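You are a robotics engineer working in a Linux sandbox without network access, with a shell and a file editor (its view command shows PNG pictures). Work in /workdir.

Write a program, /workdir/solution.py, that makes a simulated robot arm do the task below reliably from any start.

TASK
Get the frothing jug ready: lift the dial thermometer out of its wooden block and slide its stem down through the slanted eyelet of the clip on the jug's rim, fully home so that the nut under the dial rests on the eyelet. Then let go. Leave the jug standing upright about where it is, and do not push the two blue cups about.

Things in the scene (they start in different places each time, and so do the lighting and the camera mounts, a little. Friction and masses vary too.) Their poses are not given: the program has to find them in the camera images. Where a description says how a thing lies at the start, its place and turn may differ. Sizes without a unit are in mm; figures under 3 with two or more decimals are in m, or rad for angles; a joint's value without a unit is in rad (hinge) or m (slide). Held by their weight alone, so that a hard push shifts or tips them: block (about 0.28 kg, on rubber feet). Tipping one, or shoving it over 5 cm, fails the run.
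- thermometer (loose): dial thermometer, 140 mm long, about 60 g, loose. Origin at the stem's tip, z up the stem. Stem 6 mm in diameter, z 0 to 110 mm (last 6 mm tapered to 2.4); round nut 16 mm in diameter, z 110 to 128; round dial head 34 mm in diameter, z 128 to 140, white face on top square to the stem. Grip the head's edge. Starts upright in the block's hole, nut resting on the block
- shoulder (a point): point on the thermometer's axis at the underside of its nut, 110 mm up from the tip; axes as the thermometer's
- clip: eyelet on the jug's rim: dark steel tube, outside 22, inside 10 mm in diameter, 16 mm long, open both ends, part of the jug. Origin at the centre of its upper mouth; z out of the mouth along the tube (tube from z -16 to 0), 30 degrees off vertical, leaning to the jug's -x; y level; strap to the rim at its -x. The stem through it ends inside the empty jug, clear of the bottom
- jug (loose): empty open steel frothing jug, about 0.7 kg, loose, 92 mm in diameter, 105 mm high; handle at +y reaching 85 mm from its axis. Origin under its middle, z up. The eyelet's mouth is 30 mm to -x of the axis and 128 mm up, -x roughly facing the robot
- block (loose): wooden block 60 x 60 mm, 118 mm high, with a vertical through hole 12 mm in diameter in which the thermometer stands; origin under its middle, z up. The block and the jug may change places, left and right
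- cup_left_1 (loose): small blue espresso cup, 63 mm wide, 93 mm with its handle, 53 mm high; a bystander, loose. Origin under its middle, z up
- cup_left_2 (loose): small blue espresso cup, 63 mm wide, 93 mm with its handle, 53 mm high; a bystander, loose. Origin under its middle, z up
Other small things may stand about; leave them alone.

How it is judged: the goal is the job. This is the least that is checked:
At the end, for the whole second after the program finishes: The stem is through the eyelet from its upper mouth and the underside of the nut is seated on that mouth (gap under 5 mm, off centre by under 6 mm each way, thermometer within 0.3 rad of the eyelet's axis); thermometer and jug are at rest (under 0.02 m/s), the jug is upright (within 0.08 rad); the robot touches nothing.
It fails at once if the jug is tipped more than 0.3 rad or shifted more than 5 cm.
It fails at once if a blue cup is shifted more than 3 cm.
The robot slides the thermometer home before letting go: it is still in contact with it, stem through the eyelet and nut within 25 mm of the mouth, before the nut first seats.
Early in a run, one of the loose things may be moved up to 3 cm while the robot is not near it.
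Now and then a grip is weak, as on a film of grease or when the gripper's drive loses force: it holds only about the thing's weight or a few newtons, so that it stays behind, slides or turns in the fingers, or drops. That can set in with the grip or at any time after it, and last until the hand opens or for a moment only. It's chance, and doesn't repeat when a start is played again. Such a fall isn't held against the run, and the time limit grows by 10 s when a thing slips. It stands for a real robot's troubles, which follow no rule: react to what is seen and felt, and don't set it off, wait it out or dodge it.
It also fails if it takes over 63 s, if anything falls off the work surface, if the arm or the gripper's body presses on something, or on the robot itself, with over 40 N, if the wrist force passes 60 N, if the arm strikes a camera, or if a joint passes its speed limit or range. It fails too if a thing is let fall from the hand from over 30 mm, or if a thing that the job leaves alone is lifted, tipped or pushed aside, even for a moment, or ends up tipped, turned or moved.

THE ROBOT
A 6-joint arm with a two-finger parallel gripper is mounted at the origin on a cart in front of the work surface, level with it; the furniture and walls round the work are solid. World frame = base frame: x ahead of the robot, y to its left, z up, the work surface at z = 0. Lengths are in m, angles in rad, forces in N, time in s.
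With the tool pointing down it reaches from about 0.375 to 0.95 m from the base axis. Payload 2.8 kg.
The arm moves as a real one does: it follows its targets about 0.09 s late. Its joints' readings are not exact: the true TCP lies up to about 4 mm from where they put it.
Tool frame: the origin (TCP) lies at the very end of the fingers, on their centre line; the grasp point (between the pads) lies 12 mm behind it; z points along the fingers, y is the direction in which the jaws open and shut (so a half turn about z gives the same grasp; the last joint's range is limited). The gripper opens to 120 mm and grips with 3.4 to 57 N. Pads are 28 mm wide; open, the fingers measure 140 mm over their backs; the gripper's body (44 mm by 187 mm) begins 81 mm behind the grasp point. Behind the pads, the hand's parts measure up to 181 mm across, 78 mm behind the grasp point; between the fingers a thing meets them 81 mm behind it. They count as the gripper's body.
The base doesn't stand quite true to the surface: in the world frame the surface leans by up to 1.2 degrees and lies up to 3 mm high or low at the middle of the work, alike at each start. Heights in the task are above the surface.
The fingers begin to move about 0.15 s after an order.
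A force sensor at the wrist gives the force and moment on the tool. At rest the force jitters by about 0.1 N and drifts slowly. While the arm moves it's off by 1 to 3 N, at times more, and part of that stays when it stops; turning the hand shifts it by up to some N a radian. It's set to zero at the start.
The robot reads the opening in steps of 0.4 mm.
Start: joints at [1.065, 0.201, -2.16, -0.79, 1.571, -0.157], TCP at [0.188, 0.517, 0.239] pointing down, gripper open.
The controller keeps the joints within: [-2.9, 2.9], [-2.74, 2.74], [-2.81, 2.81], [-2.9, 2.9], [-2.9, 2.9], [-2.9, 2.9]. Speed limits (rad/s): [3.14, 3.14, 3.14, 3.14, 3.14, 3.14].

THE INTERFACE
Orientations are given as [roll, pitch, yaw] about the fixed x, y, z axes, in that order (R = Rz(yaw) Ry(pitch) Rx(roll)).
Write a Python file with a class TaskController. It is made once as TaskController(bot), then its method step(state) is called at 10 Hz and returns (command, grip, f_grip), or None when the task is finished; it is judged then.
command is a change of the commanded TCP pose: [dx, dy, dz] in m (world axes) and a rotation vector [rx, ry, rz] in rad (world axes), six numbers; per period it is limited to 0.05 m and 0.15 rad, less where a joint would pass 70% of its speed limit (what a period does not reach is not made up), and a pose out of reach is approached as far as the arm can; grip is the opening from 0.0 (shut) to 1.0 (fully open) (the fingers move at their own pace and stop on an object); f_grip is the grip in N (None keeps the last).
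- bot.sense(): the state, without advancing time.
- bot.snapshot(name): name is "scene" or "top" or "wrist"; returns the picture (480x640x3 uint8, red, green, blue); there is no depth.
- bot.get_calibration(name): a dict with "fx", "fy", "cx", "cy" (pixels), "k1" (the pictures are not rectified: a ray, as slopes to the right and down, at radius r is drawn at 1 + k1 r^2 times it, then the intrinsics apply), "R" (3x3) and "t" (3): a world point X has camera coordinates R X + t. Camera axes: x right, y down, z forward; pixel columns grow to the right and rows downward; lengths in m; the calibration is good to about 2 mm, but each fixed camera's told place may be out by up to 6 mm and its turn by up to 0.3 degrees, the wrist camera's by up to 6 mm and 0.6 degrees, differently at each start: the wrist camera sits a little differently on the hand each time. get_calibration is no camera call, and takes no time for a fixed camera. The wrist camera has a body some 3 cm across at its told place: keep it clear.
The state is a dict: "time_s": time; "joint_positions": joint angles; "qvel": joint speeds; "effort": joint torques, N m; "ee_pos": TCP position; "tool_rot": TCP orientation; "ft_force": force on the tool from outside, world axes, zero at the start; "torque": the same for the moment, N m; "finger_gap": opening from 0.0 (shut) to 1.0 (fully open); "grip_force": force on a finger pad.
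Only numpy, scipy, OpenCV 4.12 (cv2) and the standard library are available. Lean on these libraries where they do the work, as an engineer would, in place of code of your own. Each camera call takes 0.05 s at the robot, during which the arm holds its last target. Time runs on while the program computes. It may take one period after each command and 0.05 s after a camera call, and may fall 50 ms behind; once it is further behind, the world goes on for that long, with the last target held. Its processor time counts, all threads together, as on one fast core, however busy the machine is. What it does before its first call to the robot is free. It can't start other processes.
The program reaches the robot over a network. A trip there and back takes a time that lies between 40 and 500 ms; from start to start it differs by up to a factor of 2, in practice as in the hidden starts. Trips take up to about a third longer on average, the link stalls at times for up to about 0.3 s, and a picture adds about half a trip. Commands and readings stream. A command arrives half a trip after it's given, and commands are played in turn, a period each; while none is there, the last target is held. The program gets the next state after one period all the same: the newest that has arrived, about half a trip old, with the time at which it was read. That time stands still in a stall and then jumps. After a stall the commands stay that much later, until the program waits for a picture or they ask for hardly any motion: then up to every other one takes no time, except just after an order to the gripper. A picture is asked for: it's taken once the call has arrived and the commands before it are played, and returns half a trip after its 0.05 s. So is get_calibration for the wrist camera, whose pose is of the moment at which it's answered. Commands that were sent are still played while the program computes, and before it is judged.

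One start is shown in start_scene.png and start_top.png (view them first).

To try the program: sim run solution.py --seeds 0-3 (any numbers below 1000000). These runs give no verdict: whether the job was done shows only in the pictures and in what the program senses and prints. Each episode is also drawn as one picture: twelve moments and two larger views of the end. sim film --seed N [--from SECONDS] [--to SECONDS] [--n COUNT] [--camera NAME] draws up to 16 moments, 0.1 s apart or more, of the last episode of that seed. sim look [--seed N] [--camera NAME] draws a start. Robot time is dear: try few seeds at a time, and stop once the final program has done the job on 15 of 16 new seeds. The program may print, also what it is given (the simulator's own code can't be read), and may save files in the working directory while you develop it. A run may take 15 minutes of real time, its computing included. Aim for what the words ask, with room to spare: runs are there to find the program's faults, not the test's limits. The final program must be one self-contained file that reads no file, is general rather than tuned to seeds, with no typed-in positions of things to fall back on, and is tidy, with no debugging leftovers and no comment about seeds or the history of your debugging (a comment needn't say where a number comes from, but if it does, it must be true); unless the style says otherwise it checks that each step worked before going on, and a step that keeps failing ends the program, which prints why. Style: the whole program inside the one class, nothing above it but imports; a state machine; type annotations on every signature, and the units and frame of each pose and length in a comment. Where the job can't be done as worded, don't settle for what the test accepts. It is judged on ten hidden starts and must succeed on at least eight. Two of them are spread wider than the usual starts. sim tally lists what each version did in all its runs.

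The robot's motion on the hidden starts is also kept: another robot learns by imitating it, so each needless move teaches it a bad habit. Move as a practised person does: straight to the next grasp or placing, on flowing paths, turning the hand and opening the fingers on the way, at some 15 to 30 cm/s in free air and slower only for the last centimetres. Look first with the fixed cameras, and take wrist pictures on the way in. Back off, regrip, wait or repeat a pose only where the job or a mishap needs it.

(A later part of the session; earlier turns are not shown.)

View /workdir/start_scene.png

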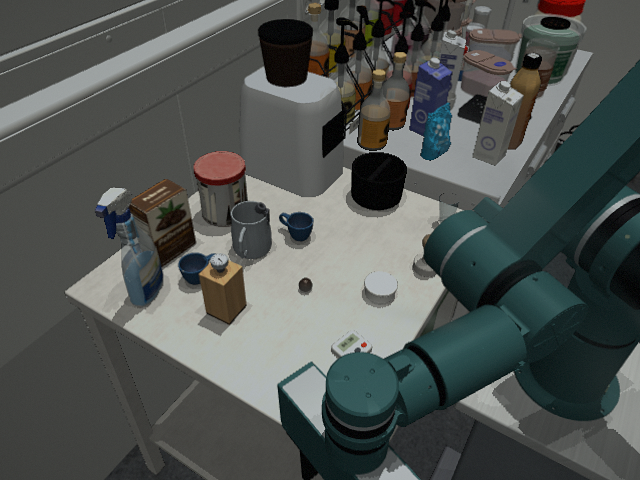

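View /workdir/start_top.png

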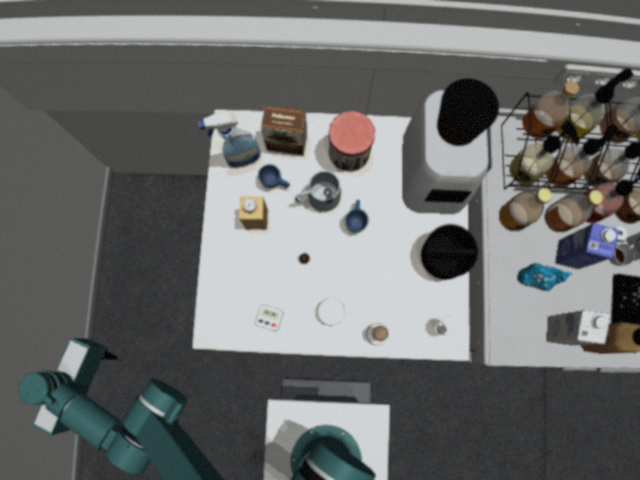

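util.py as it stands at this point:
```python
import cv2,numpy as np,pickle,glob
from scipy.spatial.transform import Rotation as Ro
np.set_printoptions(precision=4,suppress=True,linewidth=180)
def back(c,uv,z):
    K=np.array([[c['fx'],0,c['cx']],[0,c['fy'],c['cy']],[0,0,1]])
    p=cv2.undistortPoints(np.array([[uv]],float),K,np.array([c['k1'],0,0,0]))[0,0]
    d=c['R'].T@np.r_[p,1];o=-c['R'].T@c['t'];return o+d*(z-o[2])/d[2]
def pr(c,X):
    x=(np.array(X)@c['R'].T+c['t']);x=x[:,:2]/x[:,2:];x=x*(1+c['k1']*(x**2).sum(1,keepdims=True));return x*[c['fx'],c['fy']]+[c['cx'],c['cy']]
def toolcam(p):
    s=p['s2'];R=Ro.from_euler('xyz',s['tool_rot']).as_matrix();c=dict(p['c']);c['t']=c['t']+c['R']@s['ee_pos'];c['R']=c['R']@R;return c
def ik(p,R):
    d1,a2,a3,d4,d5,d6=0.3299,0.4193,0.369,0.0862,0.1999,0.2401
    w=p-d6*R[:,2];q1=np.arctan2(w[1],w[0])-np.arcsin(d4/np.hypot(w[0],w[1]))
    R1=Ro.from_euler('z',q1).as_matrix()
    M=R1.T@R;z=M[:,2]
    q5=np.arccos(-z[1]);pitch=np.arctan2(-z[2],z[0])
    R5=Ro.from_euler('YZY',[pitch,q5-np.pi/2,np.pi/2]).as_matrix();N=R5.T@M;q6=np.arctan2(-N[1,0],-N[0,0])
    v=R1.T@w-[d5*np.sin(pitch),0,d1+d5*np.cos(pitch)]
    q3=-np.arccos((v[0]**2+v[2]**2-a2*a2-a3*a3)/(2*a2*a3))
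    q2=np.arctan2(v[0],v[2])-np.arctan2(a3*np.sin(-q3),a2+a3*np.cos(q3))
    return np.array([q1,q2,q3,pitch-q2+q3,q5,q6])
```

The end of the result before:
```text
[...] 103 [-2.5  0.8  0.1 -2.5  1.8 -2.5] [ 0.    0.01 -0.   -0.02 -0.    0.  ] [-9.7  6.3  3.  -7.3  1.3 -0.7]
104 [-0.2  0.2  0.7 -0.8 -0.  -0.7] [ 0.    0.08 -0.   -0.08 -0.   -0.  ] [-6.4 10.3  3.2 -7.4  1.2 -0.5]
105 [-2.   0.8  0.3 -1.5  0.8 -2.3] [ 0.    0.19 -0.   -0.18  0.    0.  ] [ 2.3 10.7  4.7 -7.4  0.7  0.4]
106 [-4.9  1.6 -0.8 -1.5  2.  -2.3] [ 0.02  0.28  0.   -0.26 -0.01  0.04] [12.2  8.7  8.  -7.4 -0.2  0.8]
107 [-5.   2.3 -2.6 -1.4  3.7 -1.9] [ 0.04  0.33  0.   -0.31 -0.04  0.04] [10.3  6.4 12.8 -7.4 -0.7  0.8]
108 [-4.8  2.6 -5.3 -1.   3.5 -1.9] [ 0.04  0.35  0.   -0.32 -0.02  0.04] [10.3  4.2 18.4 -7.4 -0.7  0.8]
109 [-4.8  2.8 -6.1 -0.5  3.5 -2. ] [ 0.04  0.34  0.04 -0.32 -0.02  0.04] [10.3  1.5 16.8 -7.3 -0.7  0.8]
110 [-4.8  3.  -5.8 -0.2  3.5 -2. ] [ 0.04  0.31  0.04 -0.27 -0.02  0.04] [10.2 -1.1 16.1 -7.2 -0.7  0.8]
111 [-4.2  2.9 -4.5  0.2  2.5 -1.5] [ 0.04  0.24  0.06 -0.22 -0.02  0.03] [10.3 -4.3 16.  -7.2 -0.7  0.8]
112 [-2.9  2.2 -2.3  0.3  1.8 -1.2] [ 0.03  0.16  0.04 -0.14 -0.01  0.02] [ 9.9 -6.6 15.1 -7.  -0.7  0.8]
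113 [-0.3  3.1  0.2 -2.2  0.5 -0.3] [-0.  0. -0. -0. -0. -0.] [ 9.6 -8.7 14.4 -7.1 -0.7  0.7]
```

```bash
cd /workdir; cat > t1.py <<'E'
from util import *
import time
D=pickle.load(open(glob.glob('d/probe*')[0],'rb'));c=D['top'][1]
cell=.002
xs=np.arange(.26,.88,cell);ys=np.arange(-.36,.44,cell)
def plan(im,z):
    X,Y=np.meshgrid(xs,ys,indexing='ij');uv=pr(c,np.c_[X.ravel(),Y.ravel(),np.full(X.size,z)]).reshape(*X.shape,2).astype(np.float32)
    return cv2.remap(im,uv,None,cv2.INTER_LINEAR)
k=np.arange(-32,33)*cell;KX,KY=np.meshgrid(k,k,indexing='ij');KR=np.hypot(KX,KY)
def ring(a,r0,r1):
    K=((KR>=r0)&(KR<=r1)).astype(np.float32);return cv2.filter2D(a,-1,K/K.sum())
def top2(S):
    i=np.unravel_index(S.argmax(),S.shape);T=S.copy();T[max(i[0]-20,0):i[0]+20,max(i[1]-20,0):i[1]+20]=-9;return np.array([xs[i[0]],ys[i[1]]]),S[i],T.max()
out=[]
for sd in range(60):
    raw=cv2.imread(f'looks/top_{sd}.png');im=raw[...,::-1].astype(np.float32);t0=time.time()
    v=plan(im,.13);white=np.median(v[50:250,100:330].reshape(-1,3),0);v=v/white
    wood=np.clip(np.minimum(v[...,0]-v[...,2],2*(v[...,1]-v[...,2])),0,.3)/.3
    b,sb,sb2=top2(ring(wood,.021,.029)-ring(wood,0,.011))
    v=plan(im,.105)/white;g=cv2.GaussianBlur(v.mean(2),(0,0),.8)
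    gx=cv2.Sobel(g,-1,0,1)/8;gy=cv2.Sobel(g,-1,1,0)/8;m2=gx*gx+gy*gy+.015**2
    K=np.exp(-.5*((KR-.041)/.002)**2);K/=K.sum();A=2*np.arctan2(KY,KX)
    S=cv2.filter2D((gx*gx-gy*gy)/m2,-1,(K*np.cos(A)).astype('f'))+cv2.filter2D(2*gx*gy/m2,-1,(K*np.sin(A)).astype('f'))
    steel=((np.ptp(v,axis=2)<.13)&(g>.22)&(g<.85)).astype('f')
    j,sj,sj2=top2(S*ring(steel,0.03,.04))
    G=cv2.GaussianBlur((im/white).mean(2),(0,0),.5)
    yaws=np.radians(np.arange(-70,71,2));sc=[]
    def at(P,ps):
        X=np.r_[j,0]+Ro.from_euler('z',ps).apply(P);return cv2.remap(G,pr(c,X)[None].astype('f'),None,cv2.INTER_LINEAR)[0]
    h=np.array([[0,y,.095] for y in np.arange(.052,.076,.004)])
    e=np.array([[-.03+.008*np.cos(t),.008*np.sin(t),.126] for t in np.arange(0,6.28,.785)]+[[-.042,y,.11] for y in(-.005,0,.005)])
    for ps in yaws:
        a,l,r=at(h,ps),at(h+[.011,0,0],ps),at(h-[.011,0,0],ps)
        sc.append([np.abs(a-(l+r)/2).mean()-.5*np.abs(l-r).mean(),-at(e,ps).mean()])
    sc=np.array(sc);ps=yaws[sc.sum(1).argmax()]
    print(sd,b,'%.2f %.2f'%(sb,sb2),j,'%.2f %.2f'%(sj,sj2),np.degrees([ps,*yaws[sc.argmax(0)]]),'%.3f'%(time.time()-t0))
    u=pr(c,[[*j,.105]])[0].astype(int);o=cv2.resize(raw[u[1]-36:u[1]+36,u[0]-45:u[0]+27],None,fx=2.5,fy=2.5,interpolation=cv2.INTER_CUBIC)
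    for p in pr(c,np.r_[j,0]+Ro.from_euler('z',ps).apply([[0,0,.105],[0,.095,.095],[-.06,0,.105]])): cv2.circle(o,tuple(((p-u+[45,36]+.5)*2.5).astype(int)),2,(0,0,255),-1)
    out.append(o)
cv2.imwrite('d/a.png',np.vstack([np.hstack(out[i:i+10]) for i in range(0,60,10)]))
E
python3 t1.py
```

View /workdir/d/a.png

```text
0 [0.52  0.184] 0.96 0.31 [ 0.596 -0.104] 0.67 0.33 [14. 16.  2.] 0.191
1 [ 0.624 -0.058] 0.97 0.28 [0.642 0.262] 0.74 0.49 [ 0. 20. -8.] 0.171
2 [0.502 0.272] 0.93 0.28 [ 0.65  -0.064] 0.66 0.58 [  0.   2. -10.] 0.166
3 [ 0.542 -0.018] 0.99 0.33 [0.552 0.258] 0.81 0.37 [-26. -26. -30.] 0.160
4 [0.5   0.258] 0.96 0.27 [ 0.47 -0.1 ] 0.75 0.33 [-12. -12. -20.] 0.172
5 [ 0.536 -0.102] 0.96 0.28 [0.502 0.178] 0.73 0.41 [-12. -12. -34.] 0.171
6 [0.522 0.284] 0.93 0.29 [0.684 0.01 ] 0.71 0.38 [24. 12. 30.] 0.162
7 [ 0.448 -0.092] 0.99 0.30 [0.606 0.16 ] 0.82 0.37 [ 2.  2. -8.] 0.162
8 [0.468 0.25 ] 0.95 0.26 [ 0.55  -0.096] 0.64 0.46 [ -4.  -4. -10.] 0.172
9 [ 0.54  -0.034] 0.98 0.26 [0.502 0.256] 0.73 0.41 [30. 30. 40.] 0.162
10 [0.682 0.262] 0.89 0.23 [ 0.466 -0.102] 0.71 0.31 [10. 10.  8.] 0.174
11 [0.476 0.298] 0.98 0.29 [ 0.418 -0.152] 0.70 0.63 [-56. -56. -28.] 0.166
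12 [ 0.62  -0.044] 0.93 0.31 [0.55  0.246] 0.77 0.33 [-20. -20. -50.] 0.160
13 [ 0.548 -0.066] 0.97 0.32 [0.58  0.136] 0.80 0.40 [-34. -34. -52.] 0.172
14 [ 0.606 -0.156] 0.92 0.28 [0.484 0.252] 0.84 0.28 [18. 18. 20.] 0.198
15 [0.574 0.21 ] 0.94 0.26 [ 0.432 -0.074] 0.65 0.37 [-22. -22. -18.] 0.161
16 [ 0.59  -0.158] 0.94 0.31 [0.594 0.202] 0.74 0.43 [20. 20. 16.] 0.177
17 [0.638 0.18 ] 0.91 0.24 [ 0.534 -0.046] 0.64 0.37 [12. 48. 12.] 0.166
18 [ 0.526 -0.11 ] 0.94 0.30 [0.56  0.138] 0.78 0.37 [-30. -30. -46.] 0.191
19 [ 0.502 -0.146] 0.95 0.31 [0.516 0.244] 0.81 0.34 [ -2.  -2. -22.] 0.167
20 [ 0.444 -0.122] 0.85 0.30 [0.566 0.118] 0.61 0.56 [32. 58. 32.] 0.164
21 [0.512 0.112] 0.94 0.27 [0.646 0.016] 0.78 0.35 [ 8.  8. -8.] 0.162
22 [0.572 0.004] 0.97 0.26 [0.52  0.158] 0.73 0.48 [-8. -8. 56.] 0.183
23 [0.574 0.276] 0.90 0.31 [ 0.658 -0.04 ] 0.59 0.36 [-24. -24.  14.] 0.172
24 [ 0.642 -0.166] 0.95 0.31 [0.456 0.238] 0.80 0.42 [-40.  -6. -48.] 0.188
25 [0.61  0.052] 0.97 0.32 [ 0.542 -0.076] 0.65 0.45 [10. 10.  6.] 0.175
26 [0.538 0.132] 0.96 0.29 [0.466 0.   ] 0.69 0.40 [-22. -22. -24.] 0.180
27 [ 0.588 -0.01 ] 0.95 0.29 [0.638 0.26 ] 0.75 0.56 [  6.   6. -16.] 0.143
28 [0.622 0.18 ] 0.91 0.27 [ 0.512 -0.058] 0.66 0.35 [24.  6. 36.] 0.135
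29 [0.54 0.12] 0.97 0.30 [ 0.49  -0.088] 0.62 0.30 [14. 14.  8.] 0.147
30 [0.45  0.268] 0.89 0.31 [ 0.596 -0.016] 0.69 0.40 [-56. -56. -36.] 0.227
31 [ 0.478 -0.004] 0.98 0.27 [0.524 0.132] 0.66 0.47 [-20. -20. -28.] 0.147
32 [0.64  0.016] 0.94 0.30 [0.404 0.304] 0.77 0.31 [  6.   6. -10.] 0.160
33 [ 0.526 -0.058] 0.97 0.29 [0.548 0.222] 0.76 0.38 [  0.   0. -30.] 0.148
34 [0.372 0.262] 0.96 0.29 [ 0.53 -0.1 ] 0.67 0.43 [22. 22. 20.] 0.148
35 [ 0.386 -0.172] 0.92 0.27 [0.454 0.226] 0.64 0.33 [32. 32. 16.] 0.138
36 [0.474 0.112] 0.96 0.29 [ 0.48  -0.066] 0.75 0.41 [38. 38. 70.] 0.150
37 [ 0.57  -0.156] 0.94 0.31 [0.52 0.27] 0.76 0.35 [ 2.  2. 50.] 0.148
38 [0.656 0.172] 0.91 0.29 [ 0.578 -0.038] 0.74 0.43 [  4.   4. -10.] 0.153
39 [0.504 0.024] 0.99 0.31 [0.628 0.098] 0.70 0.33 [-60. -60. -70.] 0.145
40 [ 0.468 -0.028] 0.97 0.28 [0.508 0.172] 0.78 0.40 [-22. -22. -32.] 0.138
41 [0.542 0.172] 0.93 0.28 [ 0.632 -0.008] 0.65 0.41 [12. 32. 16.] 0.159
42 [0.616 0.184] 0.91 0.30 [ 0.516 -0.082] 0.69 0.47 [40. 40. 22.] 0.148
43 [0.548 0.136] 0.98 0.32 [ 0.466 -0.098] 0.73 0.35 [4. 4. 4.] 0.155
44 [0.592 0.13 ] 0.98 0.31 [ 0.598 -0.136] 0.68 0.37 [ 2. 34.  4.] 0.149
45 [0.466 0.12 ] 0.90 0.30 [ 0.48 -0.01] 0.68 0.49 [-12. -12.  -2.] 0.153
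46 [0.622 0.138] 0.94 0.31 [ 0.51 -0.08] 0.71 0.33 [ 12.  12. -30.] 0.179
47 [0.482 0.258] 0.97 0.31 [ 0.586 -0.052] 0.67 0.32 [16. 16. 46.] 0.148
48 [0.528 0.232] 0.92 0.28 [ 0.446 -0.088] 0.71 0.39 [-30. -32. -16.] 0.181
49 [0.514 0.246] 0.95 0.26 [ 0.51  -0.012] 0.74 0.34 [10. 10.  8.] 0.165
50 [0.572 0.198] 0.90 0.29 [0.484 0.018] 0.61 0.37 [ 0.  0. -8.] 0.178
51 [ 0.602 -0.04 ] 0.97 0.29 [0.558 0.304] 0.78 0.36 [14. 14. 70.] 0.147
52 [ 0.474 -0.1  ] 0.98 0.33 [0.528 0.192] 0.73 0.34 [-52. -20. -48.] 0.141
53 [ 0.504 -0.078] 0.95 0.26 [0.536 0.284] 0.68 0.37 [16. 40. 16.] 0.154
54 [ 0.432 -0.126] 0.96 0.30 [0.524 0.158] 0.73 0.38 [-12. -12. -20.] 0.140
55 [ 0.448 -0.006] 0.98 0.31 [0.626 0.188] 0.75 0.46 [26. 48. 20.] 0.153
56 [0.596 0.18 ] 0.96 0.32 [ 0.472 -0.024] 0.74 0.37 [ 0. 10. -2.] 0.145
57 [0.58  0.144] 0.93 0.25 [ 0.456 -0.084] 0.72 0.30 [14. 14. 16.] 0.150
58 [ 0.588 -0.002] 0.92 0.29 [0.592 0.306] 0.72 0.33 [-18. -54. -24.] 0.258
59 [ 0.44  -0.156] 0.97 0.31 [0.404 0.156] 0.74 0.33 [30. 30. 18.] 0.175
```

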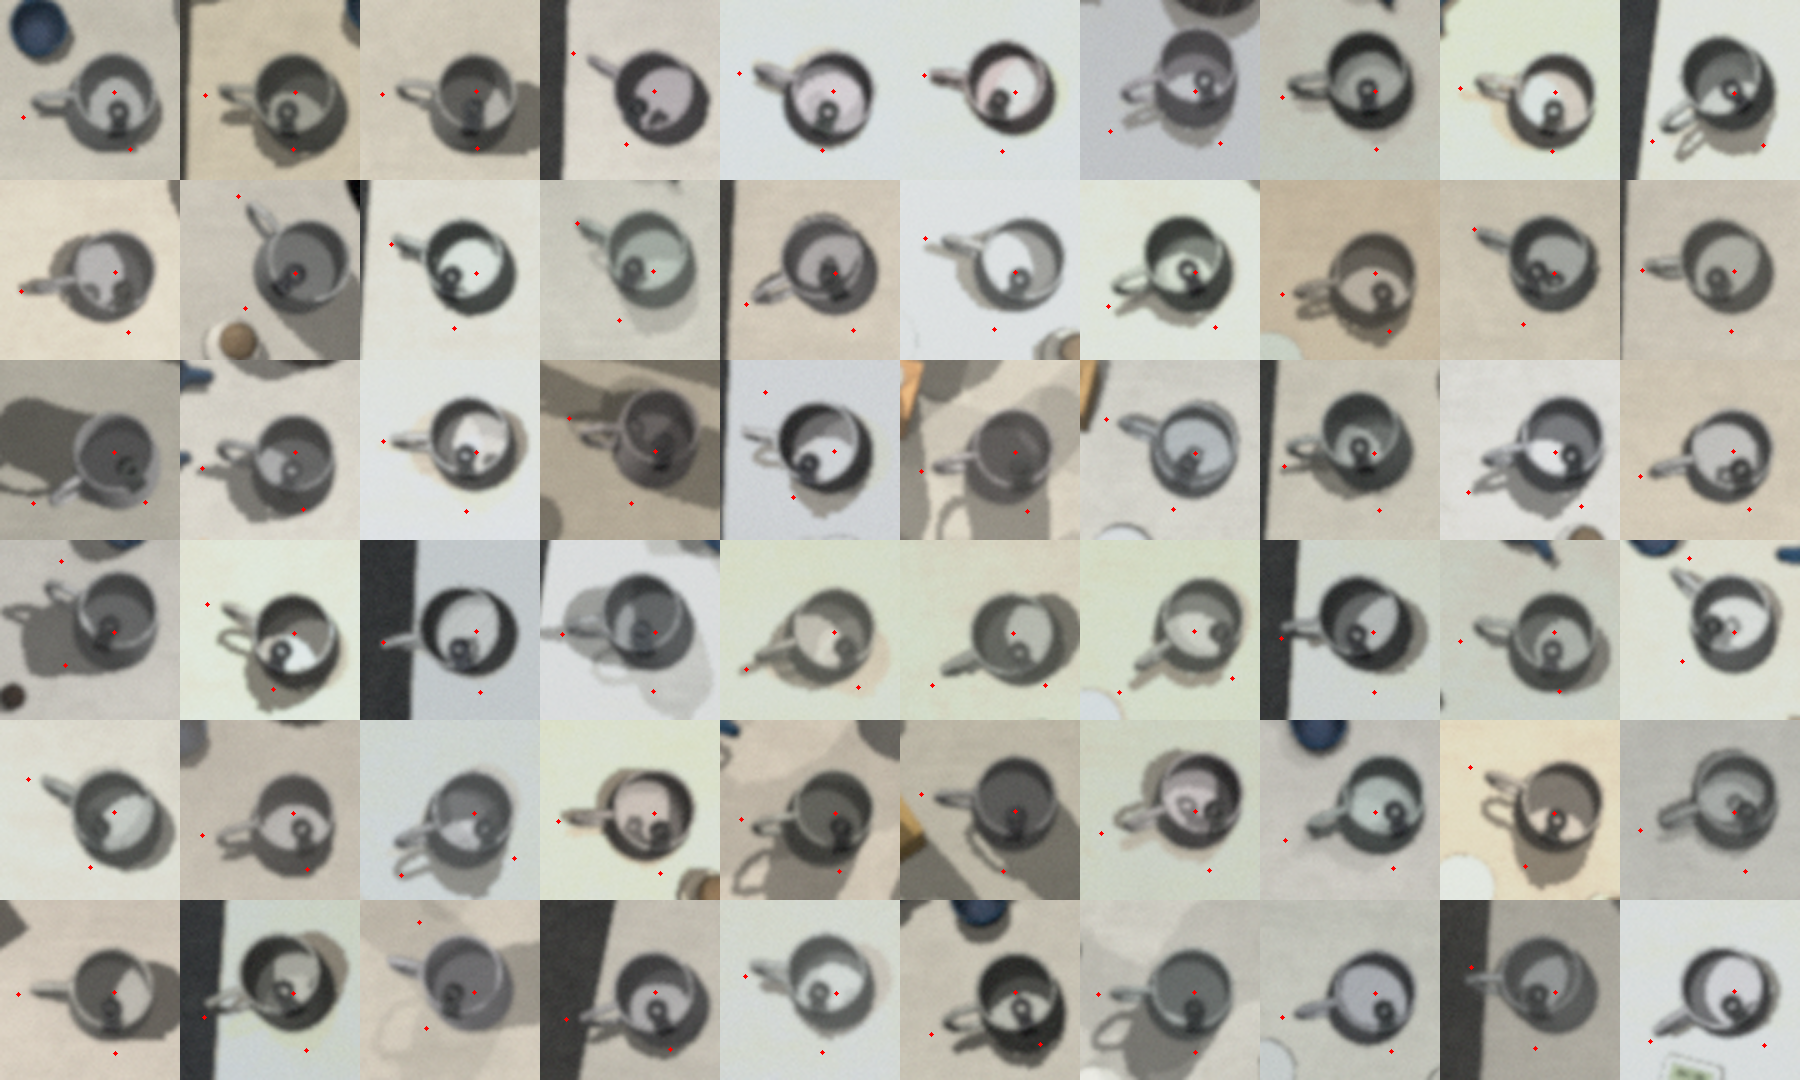

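```bash
cd /workdir; cat > m4.py <<'E'
from util import *
from scipy.optimize import least_squares
L,P=pickle.load(open('d/ex1.pkl','rb'))
def cam(p,d=(0.0045,0,0)):
    c=toolcam(p);c['t']=c['t']-c['R']@np.array(d);s=p['s'];R=Ro.from_euler('xyz',s['tool_rot']).as_matrix()
    c['R']=c['R']@R.T;c['t']=c['t']-c['R']@s['ee_pos'];return c
def blobs(im):
    g=np.log(im.mean(2).astype('f')+10);bh=cv2.morphologyEx(g,cv2.MORPH_BLACKHAT,np.ones((5,5),np.uint8))
    from scipy import ndimage as nd
    lab,n=nd.label(bh>.25,np.ones((3,3)));return np.array(nd.center_of_mass(bh,lab,range(1,n+1)))[:,::-1]
# dial: tick radius and spacing from the approach views
obs=[]
for i,(u,v),r in [(3,(299,248),19.5),(4,(290,293),26),(5,(282,341),33)]:
    b=blobs(P[i]['im']);d=np.hypot(*(b-[u,v]).T);b=b[(abs(d-r)<.15*r)];a=np.arctan2(*(b-[u,v]).T);o=np.argsort(a);print(np.degrees(a[o]).round());obs.append((cam(P[i]),b[o],np.round(np.degrees(a[o])/26)))
def f(x):
    return np.concatenate([(pr(c,x[:3]+x[3]*np.c_[-np.cos(k*x[4]+x[5]),-np.sin(k*x[4]+x[5]),0*k])-b).ravel() for c,b,k in obs])
r=least_squares(f,[.515,.185,.148,.012,.44,0],loss='soft_l1',f_scale=.3);print(r.x*[1e3,1e3,1e3,1e3,57.3,57.3],np.median(abs(r.fun)))
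for c,b,k in obs:
    r1=least_squares(lambda x:(pr(c,x[:3]+r.x[3]*np.c_[-np.cos(k*r.x[4]+x[3]),-np.sin(k*r.x[4]+x[3]),0*k])-b).ravel(),[*r.x[:3],0],loss='soft_l1',f_scale=.3);print(r1.x*1e3)
t=np.linspace(0,2*np.pi,60);C=np.c_[np.cos(t),np.sin(t),0*t]
out=[]
for i in (8,10,11,12):
    c=cam(P[i]);J=np.array([.5915,-.1,0.0]);Rj=Ro.from_euler('z',0.03)
    u=pr(c,[J+[0,0.01,.09]])[0].astype(int)-95
    im=cv2.convertScaleAbs(cv2.resize(P[i]['im'][u[1]:u[1]+190,u[0]:u[0]+190,::-1],None,fx=5,fy=5,interpolation=cv2.INTER_CUBIC),alpha=1.3)
    E=Ro.from_euler('y',-np.pi/6)
    for X in [C*.041+[0,0,.105],C*.046,E.apply(C*.011)+[-.03,0,.128],E.apply(C*.005)+[-.03,0,.128],E.apply(C*.011-[0,0,.016])+[-.03,0,.128],np.array([[0,.04,.09],[0,.085,.09]])]:
        cv2.polylines(im,[((pr(c,J+Rj.apply(X))-u+.5)*5).astype(np.int32)],False,(0,0,255))
    out.append(im)
cv2.imwrite('d/a.png',np.vstack([np.hstack(out[:2]),np.hstack(out[2:])]))
E
python3 m4.py
```

View /workdir/d/a.png

```text
[-129. -104.  -78.  -53.  -27.    0.    4.   27.   52.   77.  103.]
[-130. -105.  -80.  -54.  -26.    1.    4.   29.   55.   79.  103.]
[-128. -104.  -80.  -55.  -28.    0.    4.   29.   55.   79.  103.  128.]
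[519.4008 181.8656 147.7236  12.2246  25.9411  -0.6643] 0.3240299809385476
[519.849  182.2414 149.5356 -10.1709]
[519.5184 181.9881 147.3506 -10.2339]
[519.1661 181.7765 147.3706 -10.9331]
```

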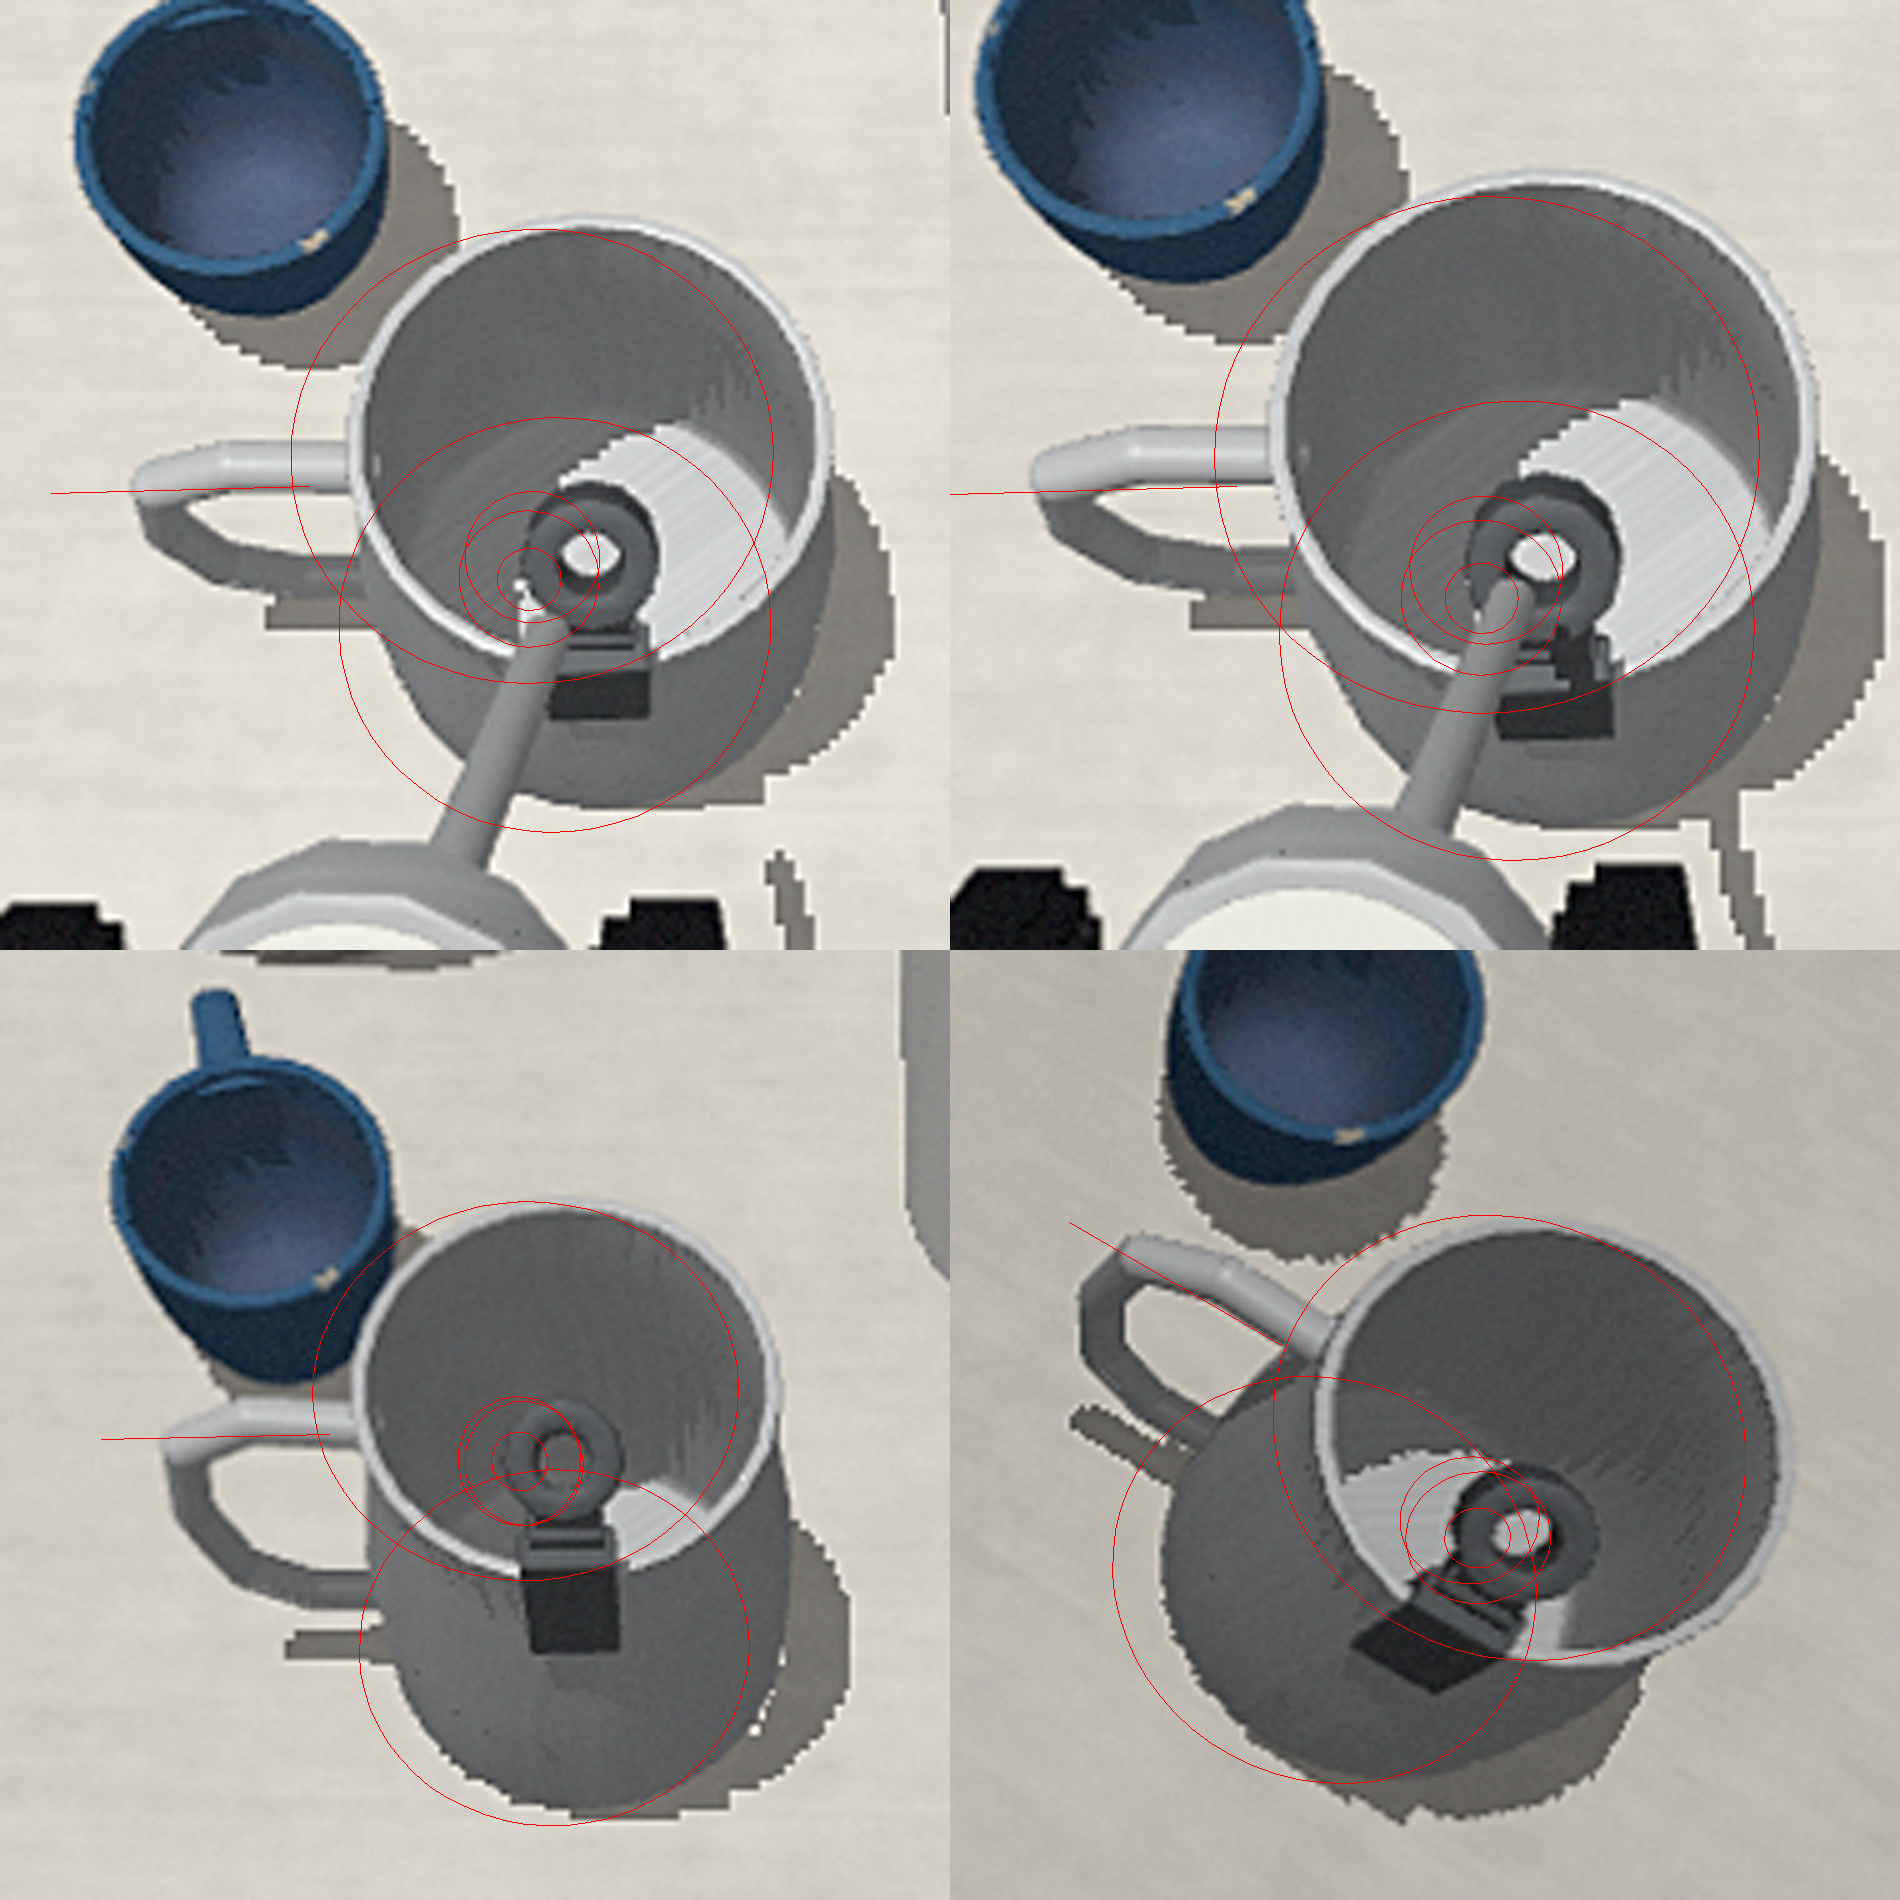

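```bash
cd /workdir; cat > m5.py <<'E'
from util import *
from scipy.optimize import least_squares
from scipy import ndimage as nd
L,P=pickle.load(open('d/ex1.pkl','rb'))
def cam(p,d=np.zeros(6)):
    c=toolcam(p);Q=Ro.from_rotvec(d[3:]).as_matrix();c['t']=Q@(c['t']-c['R']@d[:3]);c['R']=Q@c['R'];s=p['s'];R=Ro.from_euler('xyz',s['tool_rot']).as_matrix()
    c['R']=c['R']@R.T;c['t']=c['t']-c['R']@s['ee_pos'];return c
t=np.linspace(0,2*np.pi,90,endpoint=False);C=np.c_[np.cos(t),np.sin(t),0*t];E=Ro.from_euler('y',-np.pi/6)
names='ri ro re eh ex ez hz hr px pw pz rb rh'.split()
g0=np.array([.0385,.041,.011,.016,-.03,.128,.09,.0045,-.046,.008,.086,.046,.005])
def parts(g):
    ri,ro,re,eh,ex,ez,hz,hr,px,pw,pz,rb,rh=g;m=np.array([ex,0,ez]);H=C[:,[0,2,1]]*hr+[0,0,hz]
    return [(C*ri+[0,0,.105],1,lambda X:(X[:,0]>-.03)),(C*ro+[0,0,.105],0,lambda X:(X[:,0]>-.033)),
     (E.apply(np.r_[C*re,C*re-[0,0,eh]])+m,1,lambda X:X[:,0]>-.031),
     (np.r_[H+[0,.047,0],H+[0,.061,0]],0,lambda X:abs(X[:,1]-.054)<.0069),
     (np.array([[px,y,z] for y in(-pw,pw) for z in (pz,.103)]),1,lambda X:X[:,2]<.102),
     (np.r_[C*rb+[0,0,.003],C*ro+[0,0,.105]],0,lambda X:X[:,2]<.08)]
def W(x,X): return x[:3]+Ro.from_rotvec(x[3:6]).apply(X)
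x=np.r_[.593,-.11,0,0,0,0.0,.0045,0,0,0,0,0,g0];x0=x.copy();sig=np.r_[1,1,.01,.02,.02,1,.001,.001,.002,.005,.005,.005,[.01]*13]
for w in (6,4,2,2,1.5):
    obs=[];vis=[]
    for i in (8,10,11,12):
        c=cam(P[i],x[6:12]);g=nd.gaussian_filter(P[i]['im'].mean(2),.6)
        for k,(X,pol,keep) in enumerate(parts(x[12:])):
            uv=pr(c,W(x,X));h=cv2.convexHull(uv.astype('f'),returnPoints=False)[:,0];h=np.r_[h,h[0]];d=np.diff(uv[h],axis=0);l=np.r_[0,np.cumsum(np.hypot(*d.T))]
            s=np.arange(0,l[-1],2.);j=np.searchsorted(l,s,'right')-1;f=((s-l[j])/(l[j+1]-l[j]))[:,None];a,b=h[j],h[j+1];Y=X[a]*(1-f)+X[b]*f;n=np.c_[d[j,1],-d[j,0]];n/=np.hypot(*n.T)[:,None]
            p=pr(c,W(x,Y));o=np.arange(-w,w+.1,.1);Z=p[:,None]+o[:,None]*n[:,None]
            S=lambda Z:nd.map_coordinates(g,[Z[...,1],Z[...,0]],order=3)
            D=S(Z+n[:,None]*.5)-S(Z-n[:,None]*.5);D=D*pol if pol else abs(D)
            if k==1 and w>1.6: continue
            q=D.argmax(1);ok=keep(Y)&(D.max(1)>4)&(q>0)&(q<len(o)-1)
            obs.append((i,k,a[ok],b[ok],f[ok],n[ok],(p+o[q][:,None]*n)[ok]))
    def res(x):
        pp=parts(x[12:]);cs={i:cam(P[i],x[6:12]) for i in(8,10,11,12)}
        return np.concatenate([((pr(cs[i],W(x,pp[k][0][a]*(1-f)+pp[k][0][b]*f))-m)*n).sum(1) for i,k,a,b,f,n,m in obs if len(a)]+[(x-x0)/sig*.5])
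    r=least_squares(res,x,loss='cauchy',f_scale=.5,x_scale=.001);x=r.x
print(x[:12]*1e3,dict(zip(names,(x[12:]*1e3).round(2).tolist())),np.median(abs(r.fun)))
out=[]
for i in (8,10,11,12):
    c=cam(P[i],x[6:12]);u=pr(c,[x[:3]+[0,0.02,.08]])[0].astype(int)-80
    im=cv2.convertScaleAbs(cv2.resize(P[i]['im'][u[1]:u[1]+160,u[0]:u[0]+160,::-1],None,fx=5,fy=5,interpolation=cv2.INTER_CUBIC),alpha=1.3)
    m=np.array([x[16],0,x[17]])
    for X in [p[0] for p in parts(x[12:])]+[E.apply(C*.005)+m,E.apply(C*.005-[0,0,.016])+m]:
        cv2.polylines(im,[cv2.convexHull(((pr(c,W(x,X))-u+.5)*5).astype(np.int32))],True,(0,0,255))
    out.append(im)
cv2.imwrite('d/a.png',np.vstack([np.hstack(out[:2]),np.hstack(out[2:])]))
E
python3 m5.py
```

View /workdir/d/a.png

```text
[ 585.846  -106.1596  115.5237    8.6059  -85.086    20.2823   30.3222    0.1154  -92.2183  -41.336     7.5123  -13.6702] {'ri': 36.75, 'ro': 43.07, 're': 10.33, 'eh': 9.83, 'ex': -27.79, 'ez': 130.64, 'hz': 94.94, 'hr': 4.47, 'px': -41.52, 'pw': 8.62, 'pz': 79.23, 'rb': 44.95, 'rh': 5.0} 0.254768615148388
```

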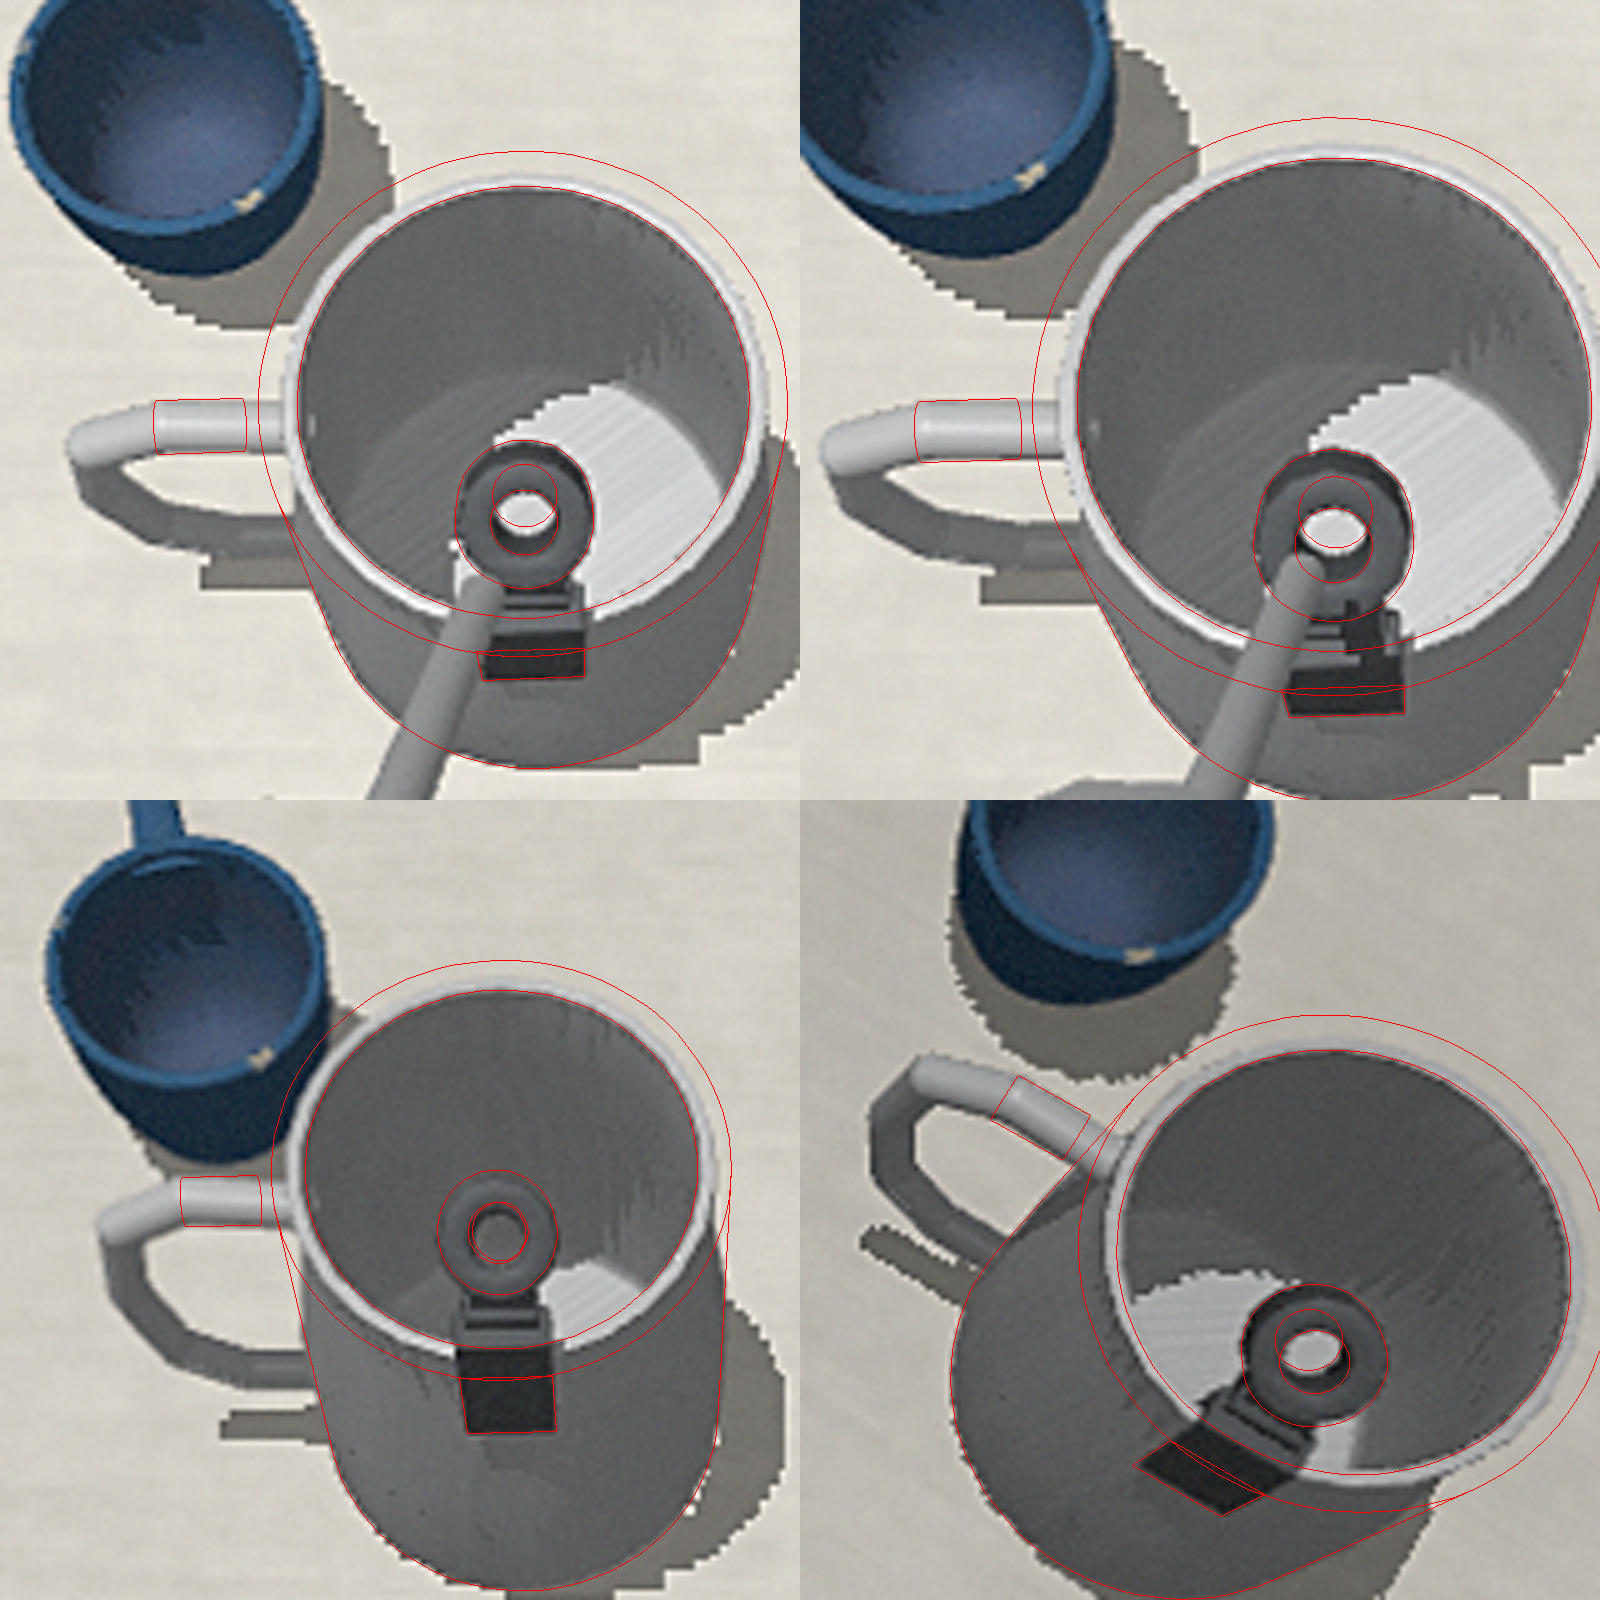

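```bash
cd /workdir; python3 - <<'E'
s=open('m5.py').read()
s=s.replace("return np.concatenate([((pr","e=np.concatenate([((pr").replace(" if len(a)]+[(x-x0)/sig*.5])"," if len(a)])\n        return np.r_[np.sign(e)*.5*np.sqrt(np.log1p((e/.5)**2)),(x-x0)/sig*1.5]")
s=s.replace(",loss='cauchy',f_scale=.5","").replace("[.01]*13]","[.01,.01,.001,.003,.0001,.0001]+[.01]*7]").replace("(C*ro+[0,0,.105],0,lambda X:(X[:,0]>-.033))","(C*ro+[0,0,.104],-1,lambda X:(X[:,0]>-.033))").replace("C*ro+[0,0,.105]],0","C*.046+[0,0,.04],C*.04+[0,0,.105]],0").replace("(6,4,2,2,1.5)","(6,4,2,2,1.5,1.5,1.5)")
open('m5.py','w').write(s)
E
python3 m5.py
```

View /workdir/d/a.png

```text
[ 599.4732 -108.6065   -4.4911   -2.5879  -10.4604   27.428     3.8393   -0.2541   -1.9323   -6.4227   -0.4135   -7.7051] {'ri': 39.41, 'ro': 41.75, 're': 11.1, 'eh': 13.25, 'ex': -30.0, 'ez': 128.0, 'hz': 93.88, 'hr': 4.71, 'px': -44.4, 'pw': 9.12, 'pz': 79.17, 'rb': 46.1, 'rh': 5.0} 0.294270527455994
```

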